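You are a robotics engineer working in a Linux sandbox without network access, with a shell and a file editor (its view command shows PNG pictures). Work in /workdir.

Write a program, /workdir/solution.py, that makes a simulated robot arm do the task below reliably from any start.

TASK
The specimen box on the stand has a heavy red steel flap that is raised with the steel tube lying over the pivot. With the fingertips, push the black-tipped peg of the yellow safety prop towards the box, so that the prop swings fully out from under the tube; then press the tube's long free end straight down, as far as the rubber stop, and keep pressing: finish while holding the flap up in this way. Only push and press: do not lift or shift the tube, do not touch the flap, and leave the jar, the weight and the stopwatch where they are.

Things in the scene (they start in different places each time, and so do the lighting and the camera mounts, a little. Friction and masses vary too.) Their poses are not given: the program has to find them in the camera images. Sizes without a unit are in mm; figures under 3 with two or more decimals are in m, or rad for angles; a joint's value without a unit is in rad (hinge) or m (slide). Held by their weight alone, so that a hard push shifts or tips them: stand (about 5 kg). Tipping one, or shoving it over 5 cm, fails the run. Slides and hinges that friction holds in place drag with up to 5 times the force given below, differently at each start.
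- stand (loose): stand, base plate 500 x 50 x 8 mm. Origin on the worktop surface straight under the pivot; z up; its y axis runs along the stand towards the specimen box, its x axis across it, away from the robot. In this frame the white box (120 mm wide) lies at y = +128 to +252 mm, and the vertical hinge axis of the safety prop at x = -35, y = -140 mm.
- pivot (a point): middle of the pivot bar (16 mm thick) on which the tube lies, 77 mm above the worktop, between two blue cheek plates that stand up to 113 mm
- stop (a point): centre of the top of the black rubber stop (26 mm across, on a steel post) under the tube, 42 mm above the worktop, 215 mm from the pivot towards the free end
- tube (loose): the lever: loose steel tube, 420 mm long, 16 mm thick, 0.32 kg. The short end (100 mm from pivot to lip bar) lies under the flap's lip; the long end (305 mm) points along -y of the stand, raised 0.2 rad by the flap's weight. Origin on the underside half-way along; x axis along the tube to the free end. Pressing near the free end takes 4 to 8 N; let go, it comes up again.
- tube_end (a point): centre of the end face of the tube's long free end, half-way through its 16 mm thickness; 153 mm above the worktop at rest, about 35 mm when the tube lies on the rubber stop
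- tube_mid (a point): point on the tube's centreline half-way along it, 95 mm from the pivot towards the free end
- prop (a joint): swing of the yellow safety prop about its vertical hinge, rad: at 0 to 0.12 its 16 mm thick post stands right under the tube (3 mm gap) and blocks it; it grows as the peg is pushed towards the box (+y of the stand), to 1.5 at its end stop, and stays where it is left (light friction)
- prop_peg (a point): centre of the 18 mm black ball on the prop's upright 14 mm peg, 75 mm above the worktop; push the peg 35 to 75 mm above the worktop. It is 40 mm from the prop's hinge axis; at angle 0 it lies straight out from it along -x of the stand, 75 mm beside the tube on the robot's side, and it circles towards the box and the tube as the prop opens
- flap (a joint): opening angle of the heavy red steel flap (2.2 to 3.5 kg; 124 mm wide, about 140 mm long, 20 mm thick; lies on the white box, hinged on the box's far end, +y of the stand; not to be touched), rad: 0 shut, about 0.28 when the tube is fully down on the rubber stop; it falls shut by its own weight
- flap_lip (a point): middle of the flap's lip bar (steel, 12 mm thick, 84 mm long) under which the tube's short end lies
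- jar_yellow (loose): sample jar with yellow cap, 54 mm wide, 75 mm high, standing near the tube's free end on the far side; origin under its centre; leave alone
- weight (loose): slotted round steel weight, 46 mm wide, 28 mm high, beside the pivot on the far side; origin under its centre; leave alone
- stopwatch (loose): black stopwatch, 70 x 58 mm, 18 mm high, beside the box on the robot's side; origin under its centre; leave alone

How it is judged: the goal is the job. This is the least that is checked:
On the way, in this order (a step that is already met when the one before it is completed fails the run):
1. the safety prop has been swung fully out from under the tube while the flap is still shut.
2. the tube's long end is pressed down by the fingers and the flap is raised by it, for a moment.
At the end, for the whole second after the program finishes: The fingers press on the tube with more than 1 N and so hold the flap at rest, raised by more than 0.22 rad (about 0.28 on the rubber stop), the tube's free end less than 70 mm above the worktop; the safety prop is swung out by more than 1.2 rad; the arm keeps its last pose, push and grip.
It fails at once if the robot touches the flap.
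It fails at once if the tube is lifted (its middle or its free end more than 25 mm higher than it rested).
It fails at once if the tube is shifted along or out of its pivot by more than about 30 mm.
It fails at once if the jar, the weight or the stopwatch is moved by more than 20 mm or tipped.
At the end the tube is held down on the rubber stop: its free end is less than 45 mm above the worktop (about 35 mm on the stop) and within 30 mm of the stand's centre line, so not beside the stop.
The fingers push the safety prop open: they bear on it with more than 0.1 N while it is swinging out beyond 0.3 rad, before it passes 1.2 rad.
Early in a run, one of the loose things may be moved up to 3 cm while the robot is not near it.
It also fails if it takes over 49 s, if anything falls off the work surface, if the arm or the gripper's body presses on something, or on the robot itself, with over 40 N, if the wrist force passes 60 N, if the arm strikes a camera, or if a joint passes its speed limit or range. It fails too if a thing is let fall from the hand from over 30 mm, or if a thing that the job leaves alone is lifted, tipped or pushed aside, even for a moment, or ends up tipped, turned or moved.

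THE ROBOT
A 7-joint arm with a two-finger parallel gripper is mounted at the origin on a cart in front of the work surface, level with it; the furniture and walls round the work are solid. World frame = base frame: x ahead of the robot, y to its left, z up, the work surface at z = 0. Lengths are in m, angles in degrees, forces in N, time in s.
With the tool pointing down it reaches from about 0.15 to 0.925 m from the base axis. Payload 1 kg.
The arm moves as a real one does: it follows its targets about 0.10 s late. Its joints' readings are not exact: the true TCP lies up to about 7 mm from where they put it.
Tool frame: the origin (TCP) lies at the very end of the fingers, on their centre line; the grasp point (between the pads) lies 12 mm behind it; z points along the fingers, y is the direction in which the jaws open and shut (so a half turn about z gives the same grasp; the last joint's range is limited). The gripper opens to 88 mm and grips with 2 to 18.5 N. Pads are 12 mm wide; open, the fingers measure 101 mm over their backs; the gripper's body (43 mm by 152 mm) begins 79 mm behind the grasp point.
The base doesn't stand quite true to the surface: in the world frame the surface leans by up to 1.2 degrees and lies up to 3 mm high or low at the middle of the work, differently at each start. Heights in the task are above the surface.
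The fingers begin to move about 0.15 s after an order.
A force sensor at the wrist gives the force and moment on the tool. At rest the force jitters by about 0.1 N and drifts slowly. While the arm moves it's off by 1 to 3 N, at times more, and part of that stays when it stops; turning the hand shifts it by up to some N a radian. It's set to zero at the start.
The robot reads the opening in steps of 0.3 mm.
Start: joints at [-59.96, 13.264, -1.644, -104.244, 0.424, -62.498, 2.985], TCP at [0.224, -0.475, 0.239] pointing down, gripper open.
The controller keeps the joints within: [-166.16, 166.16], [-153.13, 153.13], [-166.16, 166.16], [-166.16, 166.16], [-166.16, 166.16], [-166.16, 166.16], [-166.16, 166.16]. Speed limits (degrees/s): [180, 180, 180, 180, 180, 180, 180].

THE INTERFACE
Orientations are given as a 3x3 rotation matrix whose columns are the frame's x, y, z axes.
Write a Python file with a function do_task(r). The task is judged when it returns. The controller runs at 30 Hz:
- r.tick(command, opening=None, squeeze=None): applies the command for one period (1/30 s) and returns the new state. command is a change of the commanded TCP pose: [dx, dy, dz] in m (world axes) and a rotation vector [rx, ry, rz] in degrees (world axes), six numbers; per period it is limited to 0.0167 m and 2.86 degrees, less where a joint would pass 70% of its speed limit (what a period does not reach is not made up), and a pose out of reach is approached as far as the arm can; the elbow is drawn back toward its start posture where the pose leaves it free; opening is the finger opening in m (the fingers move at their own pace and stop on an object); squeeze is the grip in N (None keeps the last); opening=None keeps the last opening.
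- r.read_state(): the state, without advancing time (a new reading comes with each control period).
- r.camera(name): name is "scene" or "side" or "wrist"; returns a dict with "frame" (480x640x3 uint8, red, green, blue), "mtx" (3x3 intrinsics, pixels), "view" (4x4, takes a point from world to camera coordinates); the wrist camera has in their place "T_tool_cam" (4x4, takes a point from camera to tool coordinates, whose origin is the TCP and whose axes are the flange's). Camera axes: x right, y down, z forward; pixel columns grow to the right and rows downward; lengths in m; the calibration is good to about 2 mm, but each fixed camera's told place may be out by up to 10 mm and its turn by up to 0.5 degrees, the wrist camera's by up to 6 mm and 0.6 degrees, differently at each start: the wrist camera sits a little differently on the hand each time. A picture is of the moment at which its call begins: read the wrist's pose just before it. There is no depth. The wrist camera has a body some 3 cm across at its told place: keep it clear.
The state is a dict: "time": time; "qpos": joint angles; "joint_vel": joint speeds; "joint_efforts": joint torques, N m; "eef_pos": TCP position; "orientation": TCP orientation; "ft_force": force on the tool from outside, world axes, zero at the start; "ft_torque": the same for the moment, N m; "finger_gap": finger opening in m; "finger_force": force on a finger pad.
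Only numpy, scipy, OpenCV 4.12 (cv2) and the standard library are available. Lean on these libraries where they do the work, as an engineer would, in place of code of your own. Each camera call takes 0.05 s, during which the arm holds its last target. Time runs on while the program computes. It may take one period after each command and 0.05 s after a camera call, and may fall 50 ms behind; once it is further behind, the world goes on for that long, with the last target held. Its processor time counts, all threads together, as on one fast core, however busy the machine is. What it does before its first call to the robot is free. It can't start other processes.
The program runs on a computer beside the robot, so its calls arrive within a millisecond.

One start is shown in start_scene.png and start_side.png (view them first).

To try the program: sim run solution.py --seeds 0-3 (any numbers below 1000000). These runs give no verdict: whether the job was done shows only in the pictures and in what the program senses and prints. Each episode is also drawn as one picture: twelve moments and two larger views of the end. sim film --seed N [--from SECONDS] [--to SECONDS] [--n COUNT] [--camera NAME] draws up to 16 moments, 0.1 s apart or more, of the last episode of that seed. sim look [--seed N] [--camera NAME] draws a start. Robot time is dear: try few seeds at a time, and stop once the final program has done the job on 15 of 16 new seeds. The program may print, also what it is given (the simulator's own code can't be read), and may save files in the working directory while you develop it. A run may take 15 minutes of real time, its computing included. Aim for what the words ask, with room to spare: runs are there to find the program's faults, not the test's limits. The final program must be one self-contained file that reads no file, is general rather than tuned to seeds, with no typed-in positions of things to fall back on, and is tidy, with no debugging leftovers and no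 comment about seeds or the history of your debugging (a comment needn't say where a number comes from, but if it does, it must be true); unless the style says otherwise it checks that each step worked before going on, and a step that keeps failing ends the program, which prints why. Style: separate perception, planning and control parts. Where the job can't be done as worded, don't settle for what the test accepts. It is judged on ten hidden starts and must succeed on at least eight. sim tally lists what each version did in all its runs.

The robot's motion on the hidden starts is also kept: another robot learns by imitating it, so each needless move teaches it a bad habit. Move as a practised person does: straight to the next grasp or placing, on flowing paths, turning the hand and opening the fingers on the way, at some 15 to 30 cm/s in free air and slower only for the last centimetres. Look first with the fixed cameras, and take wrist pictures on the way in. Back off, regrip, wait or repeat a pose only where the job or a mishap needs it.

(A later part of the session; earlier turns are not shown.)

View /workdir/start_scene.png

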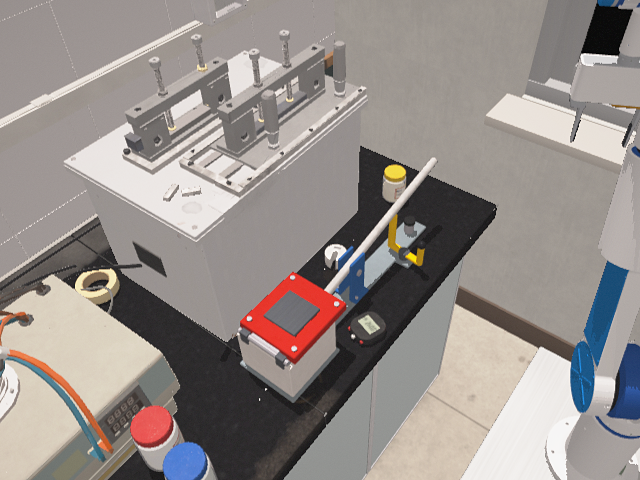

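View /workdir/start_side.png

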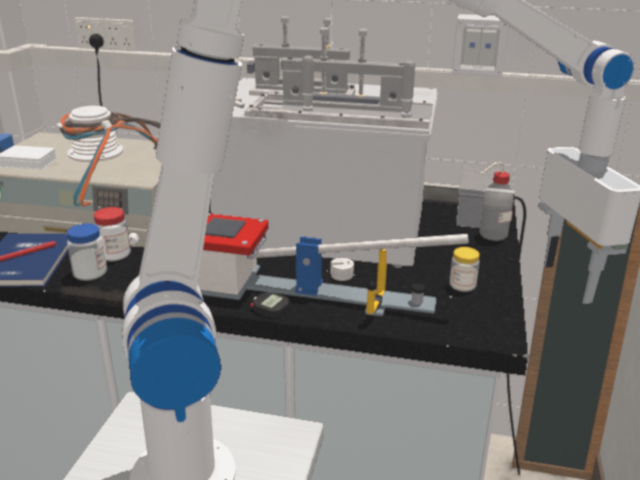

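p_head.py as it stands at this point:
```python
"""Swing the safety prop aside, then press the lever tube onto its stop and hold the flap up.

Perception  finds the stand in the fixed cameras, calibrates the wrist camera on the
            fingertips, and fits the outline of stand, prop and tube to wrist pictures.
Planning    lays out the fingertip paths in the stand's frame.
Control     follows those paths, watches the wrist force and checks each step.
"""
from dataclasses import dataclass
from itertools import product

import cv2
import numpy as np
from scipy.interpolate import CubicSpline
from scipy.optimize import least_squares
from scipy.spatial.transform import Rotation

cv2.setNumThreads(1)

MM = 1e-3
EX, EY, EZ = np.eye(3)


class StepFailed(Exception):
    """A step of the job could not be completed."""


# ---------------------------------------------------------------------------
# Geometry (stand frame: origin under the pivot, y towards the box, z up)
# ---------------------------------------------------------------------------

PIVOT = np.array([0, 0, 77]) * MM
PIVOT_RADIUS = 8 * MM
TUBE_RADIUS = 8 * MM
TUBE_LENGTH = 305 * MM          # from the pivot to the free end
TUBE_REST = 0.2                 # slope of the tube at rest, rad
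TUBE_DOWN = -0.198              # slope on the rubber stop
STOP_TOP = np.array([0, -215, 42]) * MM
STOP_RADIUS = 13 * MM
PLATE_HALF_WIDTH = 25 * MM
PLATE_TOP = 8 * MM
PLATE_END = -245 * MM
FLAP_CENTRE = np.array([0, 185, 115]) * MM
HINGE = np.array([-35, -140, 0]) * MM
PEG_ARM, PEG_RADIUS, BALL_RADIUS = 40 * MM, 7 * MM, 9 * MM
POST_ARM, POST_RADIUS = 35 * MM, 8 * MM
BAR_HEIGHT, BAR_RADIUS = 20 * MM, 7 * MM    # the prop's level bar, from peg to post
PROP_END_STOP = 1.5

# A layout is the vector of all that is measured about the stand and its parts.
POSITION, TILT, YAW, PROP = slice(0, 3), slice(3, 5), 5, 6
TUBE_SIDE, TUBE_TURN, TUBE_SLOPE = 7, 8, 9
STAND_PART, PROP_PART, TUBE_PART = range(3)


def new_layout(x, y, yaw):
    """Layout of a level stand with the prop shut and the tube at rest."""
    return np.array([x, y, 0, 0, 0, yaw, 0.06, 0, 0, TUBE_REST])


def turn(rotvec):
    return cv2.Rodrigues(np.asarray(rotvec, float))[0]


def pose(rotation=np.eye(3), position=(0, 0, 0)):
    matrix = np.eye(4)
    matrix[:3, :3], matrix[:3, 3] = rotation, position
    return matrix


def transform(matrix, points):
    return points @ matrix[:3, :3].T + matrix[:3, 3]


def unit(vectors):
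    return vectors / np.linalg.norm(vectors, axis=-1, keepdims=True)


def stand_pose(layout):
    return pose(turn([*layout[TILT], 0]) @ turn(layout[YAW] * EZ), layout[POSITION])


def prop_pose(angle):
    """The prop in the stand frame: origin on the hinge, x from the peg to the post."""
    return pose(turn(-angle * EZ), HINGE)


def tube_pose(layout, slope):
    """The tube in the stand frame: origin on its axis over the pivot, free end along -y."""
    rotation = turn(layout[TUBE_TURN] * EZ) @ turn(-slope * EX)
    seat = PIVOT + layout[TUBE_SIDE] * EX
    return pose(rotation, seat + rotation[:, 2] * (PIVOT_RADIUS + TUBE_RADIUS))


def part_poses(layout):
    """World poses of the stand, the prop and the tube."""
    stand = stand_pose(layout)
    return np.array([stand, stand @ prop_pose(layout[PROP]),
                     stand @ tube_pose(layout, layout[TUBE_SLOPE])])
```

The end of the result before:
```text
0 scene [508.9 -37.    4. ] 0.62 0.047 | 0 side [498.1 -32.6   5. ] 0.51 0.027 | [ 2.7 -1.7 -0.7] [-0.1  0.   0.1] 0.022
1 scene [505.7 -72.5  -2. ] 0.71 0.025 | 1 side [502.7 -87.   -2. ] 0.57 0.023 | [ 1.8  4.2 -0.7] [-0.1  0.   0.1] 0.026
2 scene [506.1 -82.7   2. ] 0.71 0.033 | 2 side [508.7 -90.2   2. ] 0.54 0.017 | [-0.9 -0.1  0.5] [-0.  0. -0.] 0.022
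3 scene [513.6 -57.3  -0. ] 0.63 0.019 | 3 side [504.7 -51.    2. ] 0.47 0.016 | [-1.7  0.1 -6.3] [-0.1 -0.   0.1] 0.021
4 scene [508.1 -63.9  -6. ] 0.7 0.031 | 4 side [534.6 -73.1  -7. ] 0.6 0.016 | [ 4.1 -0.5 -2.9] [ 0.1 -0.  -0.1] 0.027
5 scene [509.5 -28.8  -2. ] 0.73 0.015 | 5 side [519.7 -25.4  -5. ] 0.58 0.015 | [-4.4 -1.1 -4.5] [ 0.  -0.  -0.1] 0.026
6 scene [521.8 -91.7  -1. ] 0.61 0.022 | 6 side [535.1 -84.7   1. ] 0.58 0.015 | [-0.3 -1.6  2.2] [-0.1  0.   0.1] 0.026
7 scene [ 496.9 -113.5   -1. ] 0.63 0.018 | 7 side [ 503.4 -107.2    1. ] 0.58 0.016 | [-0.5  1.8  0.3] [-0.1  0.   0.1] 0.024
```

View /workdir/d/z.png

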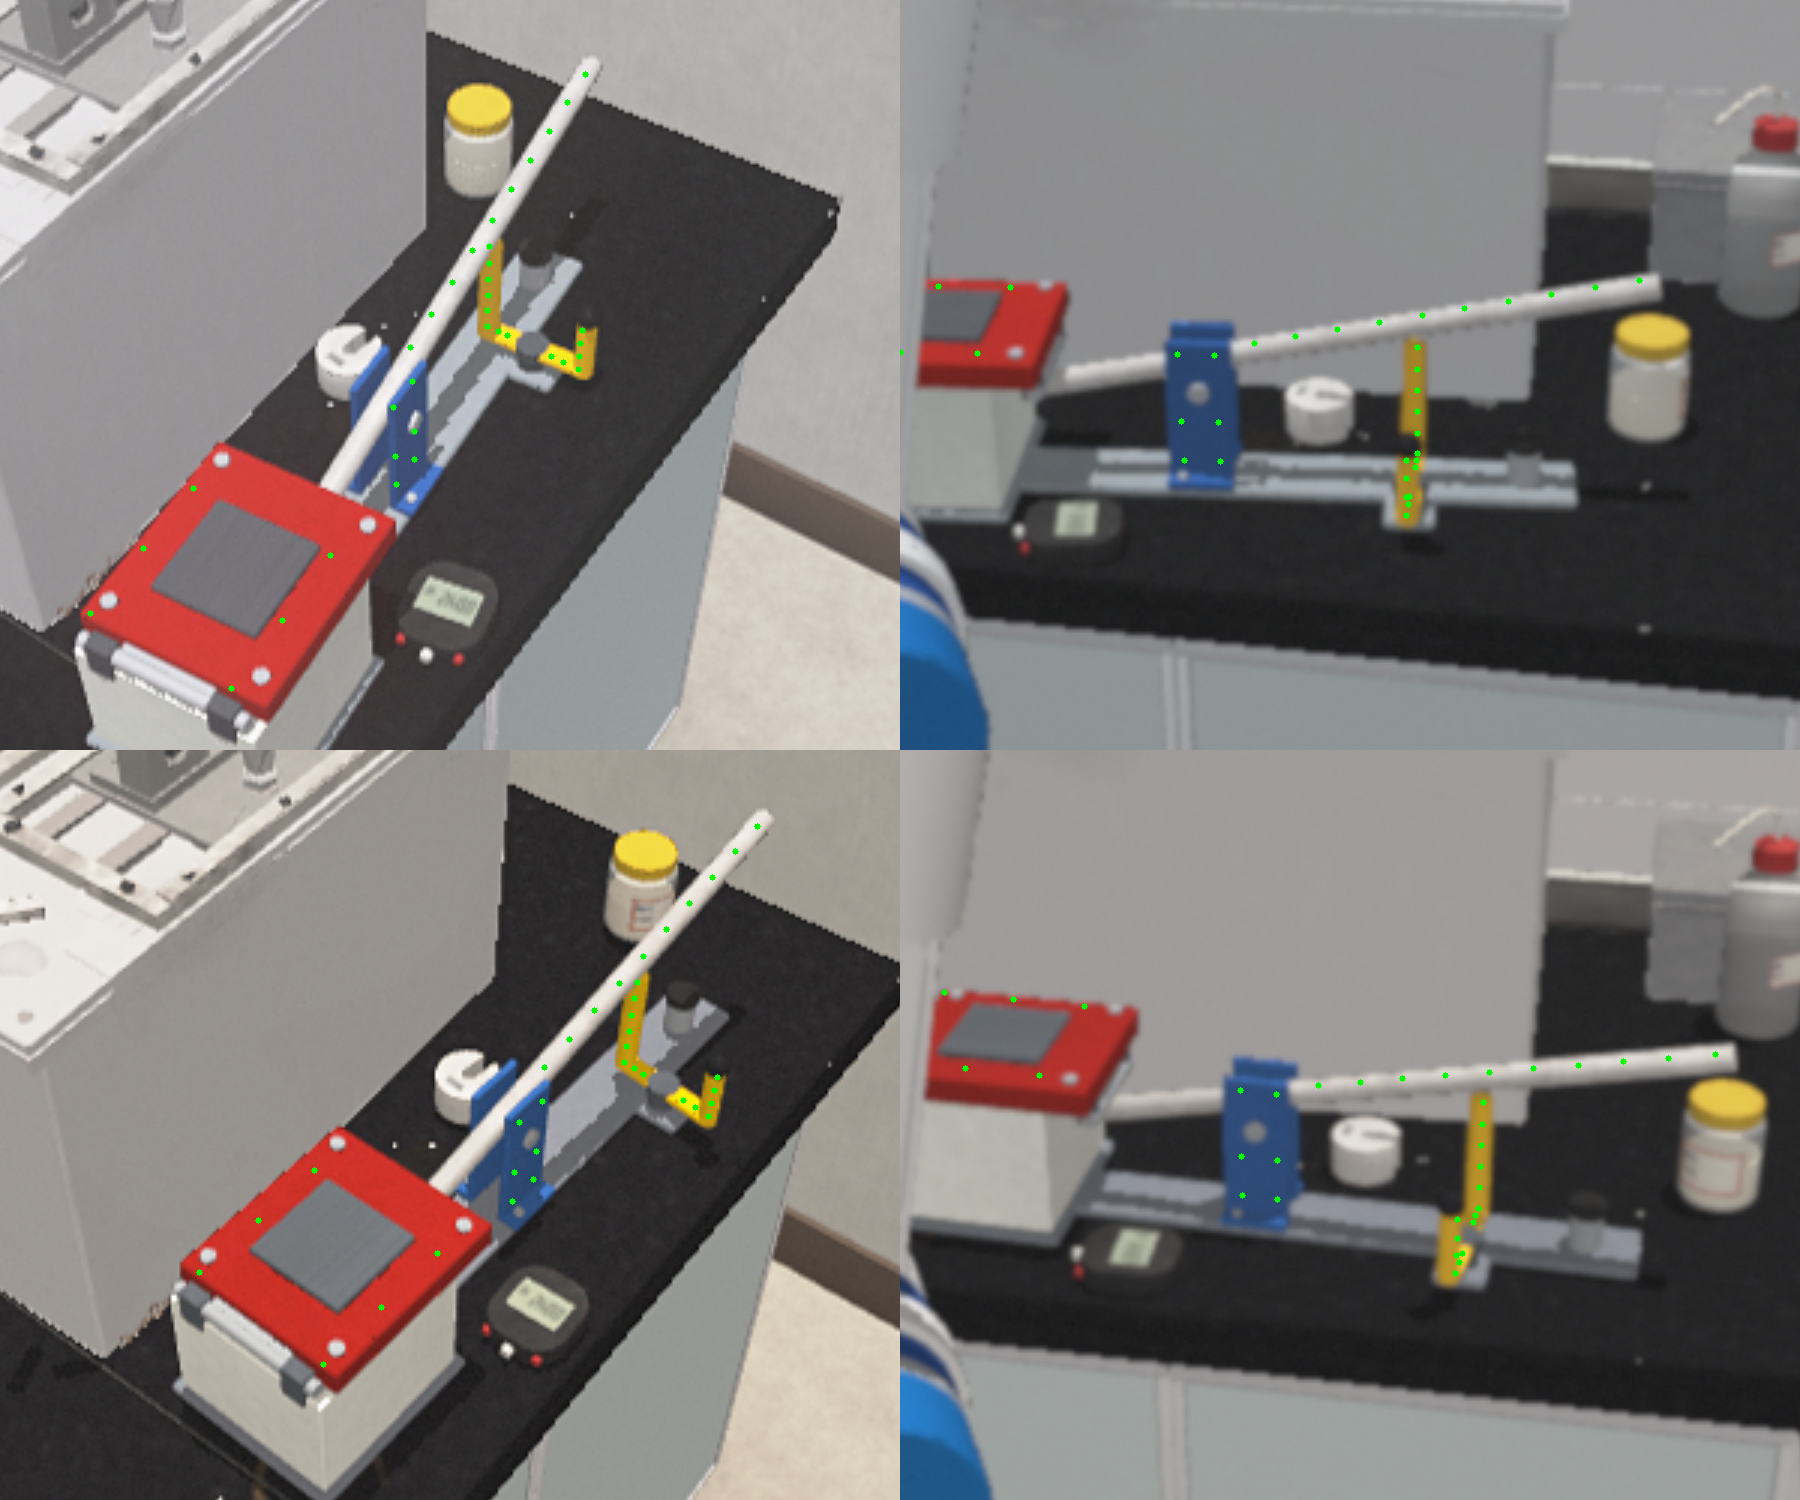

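```bash
cd /workdir; sed -i 's/\[0, 185, 115\]/[0, 176, 110]/' p_head.py; cat > dv.py <<'E'
def draw(v,L,tool,gap,sc=1.5):
    im=cv2.resize(v.frame[...,::-1],None,fx=sc,fy=sc,interpolation=cv2.INTER_CUBIC)
    o=stand_outline(L,v);P=part_poses(L);pts=o.placed(P)
    o=o.select(v.contains(v.project(pts),4)&~hidden_by_fingers(v,tool,gap,pts))
    if len(o.points)==0: return im,o,None
    t,n,f=find_edges(v,o,P,4);px,_=o.in_view(v,P);e=((t-px)*n).sum(1)
    for q,ff,ee in zip(px,f,e): cv2.circle(im,tuple((((q+.5)*sc-.5)*8).astype(int).tolist()),14,(0,200,0) if ff and abs(ee)<1.5 else (0,0,255),-1,cv2.LINE_AA,3)
    return im,o,np.where(f,e,np.nan)
def show(L):
    S=stand_pose(L);Tp=part_poses(L)
    return f"hinge {transform(S,HINGE+.06*EZ)*1e3} press {transform(Tp[2],-.28*EY)*1e3} tilt/yaw {np.degrees(L[3:6])} prop {L[6]:.3f} side {L[7]*1e3:.1f} turn {np.degrees(L[8]):.2f} slope {L[9]:.4f}"
E
cat > t2.py <<'E'
import pickle,time,sys
exec(open('p_head.py').read()+open('p_perc.py').read()+open('dv.py').read())
np.set_printoptions(precision=1,suppress=True,linewidth=200)
o,l=pickle.load(open('d/w1.pkl','rb'))
T=calibrate_wrist_camera(o[0]['wrist'],o[0]['s']['finger_gap'])
L=new_layout(.504,-.08,-.035);ims=[]
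spread=np.array([.01,.01,.005,.012,.012,.03,.1,.001,.005,.003])
for k in (2,3,4,5,6,7,8,1):
    d=o[k];s=d['s'];tool=pose(s['orientation'],s['eef_pos']);v=View(d['wrist']['frame'],d['wrist']['mtx'],np.linalg.inv(tool@T))
    t=time.time()
    if k==2:
        p,m=PatternSearch(v,L,(YELLOW,BRIGHT)).around(L[[0,1,5]],.048,.004,np.arange(-4,5,2));L[[0,1,5]]=p;print(p*1e3,m,time.time()-t)
    t=time.time();L2,c=refine_layout(v,tool,s['finger_gap'],L,spread);print(k,c,show(L2),round(time.time()-t,3))
    if k<4:L=L2
    im,ol,e=draw(v,L2,tool,s['finger_gap']);ims.append(im[:,:680])
    if k in(3,8):
        for p in range(3):print(e[ol.part==p])
cv2.imwrite('d/z.png',np.vstack([np.hstack(ims[:3]),np.hstack([ims[4],ims[5],im[:,:0],draw(v,L2,tool,s['finger_gap'])[0][:,:680]])]))
E
python3 t2.py
```

View /workdir/d/z.png

```text
[504. -84. -35.] 0.76680815 0.019018173217773438
2 [37 27 43] hinge [ 458.6 -221.2   63.2] press [ 489.1 -352.8  153.3] tilt/yaw [-0.8  1.  -3. ] prop 0.143 side -0.4 turn 0.30 slope 0.2018 0.069
3 [31 16 31] hinge [ 459.1 -220.8   63.4] press [ 489.  -352.   153.9] tilt/yaw [-1.   1.4 -3.1] prop 0.126 side -1.1 turn 0.21 slope 0.2021 0.051
[ 5.   5.   4.7  5.   5.   4.6  4.4  4.4  4.4  4.   4.   4.   0.5  0.3  0.2 -0.   0.  -0.2 -0.2 -0.5 -0.4 -0.7 -0.7 -0.9 -3.5 -3.1 -2.8 -2.5 -2.4 -2.1 -2.  -2.  -0.8 -0.9 -0.3 -0.1  0.1  0.2 -0.1
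  0.3  0.5 -1.  -1.  -0.1 -0.3  0.1 -0.1  0.1  0.2  2.3 -0.1 -2.2 -2.3 -2.  -1.9]
[ nan -0.2 -0.4 -0.5 -0.5 -0.2 -0.3 -0.3 -0.4 -0.4 -0.3 -0.2 -2.1 -2.2 -2.2 -2.2 -2.1 -2.1 -1.2 -1.  -0.1  0.   0.2  4.   4.   3.8  5.   5.   5.  -3.1 -3.4 -3.9]
[-0.  -0.1 -0.1  0.  -0.  -0.2 -0.3 -0.  -0.   0.   0.   0.1  0.   0.2  0.   0.1  0.1  0.2  0.1  1.   0.9  2.2 -2.4 -2.4 -3.  -2.6 -2.  -3.  -2.   0.3  0.7  0.5  0.5  0.2  0.2 -0.   0.1 -0.2 -0.2
  nan]
4 [33 20 25] hinge [ 459.3 -220.8   63. ] press [ 488.6 -351.8  153.6] tilt/yaw [-1.1  1.7 -3.1] prop 0.062 side -1.6 turn 0.09 slope 0.2022 0.047
5 [21 20 27] hinge [ 459.4 -219.6   62.5] press [ 490.1 -350.9  152.2] tilt/yaw [-0.7  1.3 -2.3] prop 0.089 side -0.4 turn -0.14 slope 0.2019 0.05
6 [21 27 40] hinge [ 459.9 -220.6   64.5] press [ 490.1 -351.8  154.4] tilt/yaw [-0.8  1.2 -2.5] prop 0.093 side -0.8 turn -0.02 slope 0.2014 0.05
7 [17  3  6] hinge [ 459.3 -224.    63.2] press [ 490.4 -355.   153.7] tilt/yaw [-1.   1.4 -2.6] prop 0.144 side -1.1 turn 0.21 slope 0.2021 0.059
8 [18 47 12] hinge [ 459.9 -219.9   62.3] press [ 488.7 -351.3  152.1] tilt/yaw [-0.7  0.9 -2.6] prop 0.114 side -1.9 turn 0.03 slope 0.2012 0.043
[ nan  nan -3.  -3.   0.1  nan  nan -3.2 -3.  -2.9 -3.  -3.  -3.  -3.  -2.9 -3.  -0.2 -0.2 -0.1 -0.1 -0.2 -0.   0.1 -0.1 -0.1 -0.2 -0.1 -0.1 -0.5  0.  -0.6 -0.4 -0.5]
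[-0.3 -0.4 -0.3 -0.4 -0.2  0.3  0.3  0.2  0.2  0.4 -0.2 -0.5 -1.  -0.2 -0.1 -0.1 -0.1  0.   0.1  0.2  0.3  0.1  0.1  0.6  0.9  0.5  0.6  0.7  0.8  0.7  nan  nan  0.1  0.5  0.3  0.5  0.7  0.3  0.4
  0.7  1.2  1.3  1.7  1.8  1.7  1.7  0.2  1.4  1.1  1.1  0.1 -0.  -0.2]
[ nan  0.2 -0.   0.   0.1 -0.1  0.1  0.1 -0.1  0.2  0.1 -3.1 -4.6 -5.  -4.9  1.   1. ]
1 [38 23 40] hinge [ 455.3 -223.8   68.8] press [ 484.7 -355.1  159.2] tilt/yaw [-1.   1.3 -3.1] prop 0.156 side -1.0 turn 0.11 slope 0.2017 0.056
```

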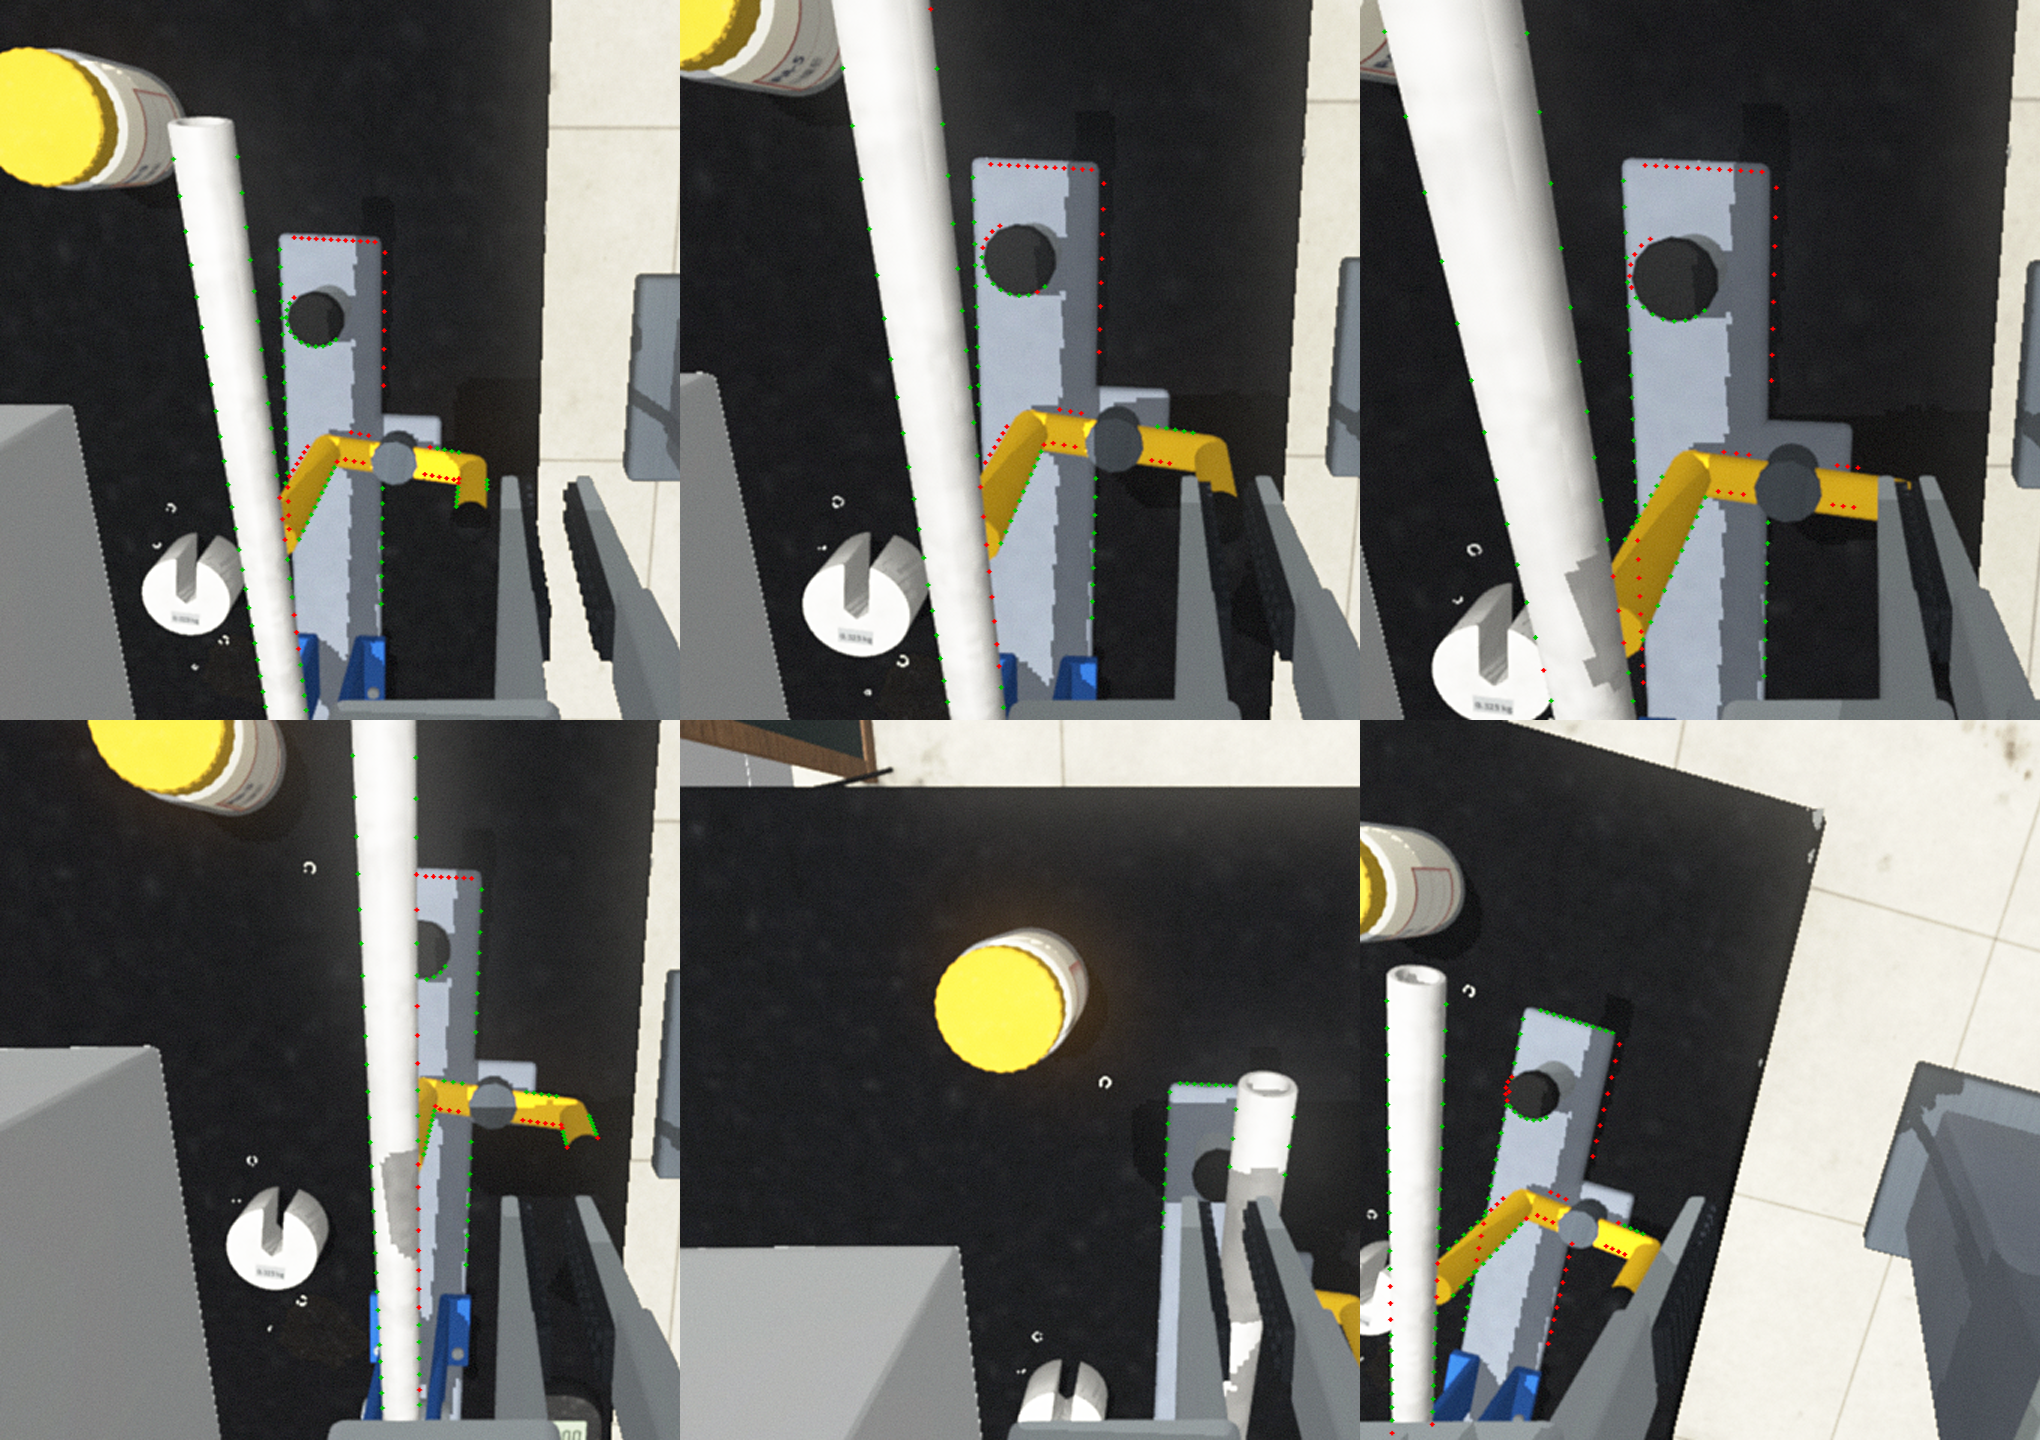

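```bash
cd /workdir; cat > t3.py <<'E'
import pickle,time,sys
exec(open('p_head.py').read()+open('p_perc.py').read()+open('dv.py').read())
np.set_printoptions(precision=1,suppress=True,linewidth=200)
o,l=pickle.load(open('d/w1.pkl','rb'))
T=calibrate_wrist_camera(o[0]['wrist'],o[0]['s']['finger_gap'])
L=new_layout(.504,-.08,-.035)
spread=np.array([.01,.01,.005,.012,.012,.03,.1,.001,.005,.003])
V=[]
for k in (2,3,4,5,6,8,1):
    d=o[k];s=d['s'];tool=pose(s['orientation'],s['eef_pos']);V.append((View(d['wrist']['frame'],d['wrist']['mtx'],np.linalg.inv(tool@T)),tool,s['finger_gap']))
L[[0,1,5]]=.504,-.084,-.035
L,_=refine_layout(*V[0],L,spread)
names=['PLATE_END','BAR_HEIGHT','BAR_RADIUS','PLATE_HALF_WIDTH','PLATE_TOP','POST_ARM','POST_RADIUS','PEG_RADIUS','STOP_RADIUS','TUBE_RADIUS']
PLATE_END=-.249;BAR_RADIUS=.006
x=np.r_[L,[globals()[n] for n in names],np.zeros(3*len(V))]
sel=Outline.select
def build(x,i,keep=None):
    for n,a in zip(names,x[10:]):globals()[n]=a
    L=x[:10].copy();L[:3]+=x[20+3*i:23+3*i]
    Outline.select=lambda s,k:(setattr(build,'k',k),s)[1]
    ol=stand_outline(L,V[i][0]);Outline.select=sel
    return ol,part_poses(L)
for reach in (8,6,4,3):
    D=[]
    for i,(v,tool,gap) in enumerate(V):
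        ol,P=build(x,i);t,n,f=find_edges(v,ol,P,reach);D.append((t,n,f&build.k&~hidden_by_fingers(v,tool,gap,ol.placed(P)),len(t)))
    def res(x):
        r=[]
        for i,(t,n,f,N) in enumerate(D):
            ol,P=build(x,i)
            r.append(((V[i][0].project(ol.placed(P))-t)*n).sum(1)*f if len(ol.points)==N else np.full(N,9.))
        return np.concatenate(r+[x[20:]/.001])
    R=least_squares(res,x,loss='cauchy',f_scale=reach/8,x_scale=.001);x=R.x
    print(show(x[:10]),{n:round(a*1e3,1) for n,a in zip(names,x[10:])},x[20:]*1e3,np.median(abs(R.fun[R.fun!=0])))
ims=[]
for i,(v,tool,gap) in enumerate(V):
    L=x[:10].copy();L[:3]+=x[20+3*i:23+3*i];ims.append(draw(v,L,tool,gap)[0][:,:680] if i!=5 else draw(v,L,tool,gap)[0][:,280:])
cv2.imwrite('d/z.png',np.vstack([np.hstack(ims[:3]),np.hstack([ims[3],ims[5],ims[6]])]))
E
python3 t3.py
```

View /workdir/d/z.png

```text
hinge [ 458.6 -220.9   63. ] press [ 489.1 -352.5  153.1] tilt/yaw [-0.8  1.  -3. ] prop 0.143 side -0.5 turn 0.30 slope 0.2017 {'PLATE_END': np.float64(-248.7), 'BAR_HEIGHT': np.float64(20.0), 'BAR_RADIUS': np.float64(6.2), 'PLATE_HALF_WIDTH': np.float64(24.7), 'PLATE_TOP': np.float64(8.0), 'POST_ARM': np.float64(34.9), 'POST_RADIUS': np.float64(7.7), 'PEG_RADIUS': np.float64(7.1), 'STOP_RADIUS': np.float64(12.9), 'TUBE_RADIUS': np.float64(8.0)} [ 0.1  0.1  0.   0.2  0.1  0.  -0.2  0.1 -0.1  0.  -0.1  0.   0.3  0.   0.  -0.   0.  -0.  -0.4  0.1 -0.1] 1.0045066159300533
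hinge [ 458.6 -220.9   63. ] press [ 489.1 -352.5  153.1] tilt/yaw [-0.8  1.  -3. ] prop 0.143 side -0.5 turn 0.30 slope 0.2017 {'PLATE_END': np.float64(-248.7), 'BAR_HEIGHT': np.float64(20.0), 'BAR_RADIUS': np.float64(6.2), 'PLATE_HALF_WIDTH': np.float64(24.7), 'PLATE_TOP': np.float64(8.0), 'POST_ARM': np.float64(34.9), 'POST_RADIUS': np.float64(7.7), 'PEG_RADIUS': np.float64(7.1), 'STOP_RADIUS': np.float64(12.9), 'TUBE_RADIUS': np.float64(8.0)} [ 0.1  0.1  0.   0.2  0.1  0.  -0.2  0.1 -0.1  0.  -0.1  0.   0.3  0.   0.  -0.   0.  -0.  -0.4  0.1 -0.1] 0.979672987014035
hinge [ 458.6 -220.9   63. ] press [ 489.1 -352.5  153.1] tilt/yaw [-0.8  1.  -3. ] prop 0.143 side -0.5 turn 0.30 slope 0.2017 {'PLATE_END': np.float64(-248.7), 'BAR_HEIGHT': np.float64(20.0), 'BAR_RADIUS': np.float64(6.2), 'PLATE_HALF_WIDTH': np.float64(24.7), 'PLATE_TOP': np.float64(8.0), 'POST_ARM': np.float64(34.9), 'POST_RADIUS': np.float64(7.7), 'PEG_RADIUS': np.float64(7.1), 'STOP_RADIUS': np.float64(12.9), 'TUBE_RADIUS': np.float64(8.0)} [ 0.1  0.1  0.   0.2  0.1  0.  -0.2  0.1 -0.1  0.  -0.1  0.   0.3  0.   0.  -0.   0.  -0.  -0.4  0.1 -0.1] 0.9509855359792916
hinge [ 458.6 -220.9   63. ] press [ 489.1 -352.5  153.1] tilt/yaw [-0.8  1.  -3. ] prop 0.143 side -0.5 turn 0.30 slope 0.2017 {'PLATE_END': np.float64(-248.7), 'BAR_HEIGHT': np.float64(20.0), 'BAR_RADIUS': np.float64(6.2), 'PLATE_HALF_WIDTH': np.float64(24.7), 'PLATE_TOP': np.float64(8.0), 'POST_ARM': np.float64(34.9), 'POST_RADIUS': np.float64(7.7), 'PEG_RADIUS': np.float64(7.1), 'STOP_RADIUS': np.float64(12.9), 'TUBE_RADIUS': np.float64(8.0)} [ 0.1  0.1  0.   0.2  0.1  0.  -0.2  0.1 -0.1  0.  -0.1  0.   0.3  0.   0.  -0.   0.  -0.  -0.4  0.1 -0.1] 0.9302516542375154
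<string>:252: RuntimeWarning: invalid value encountered in sqrt
```

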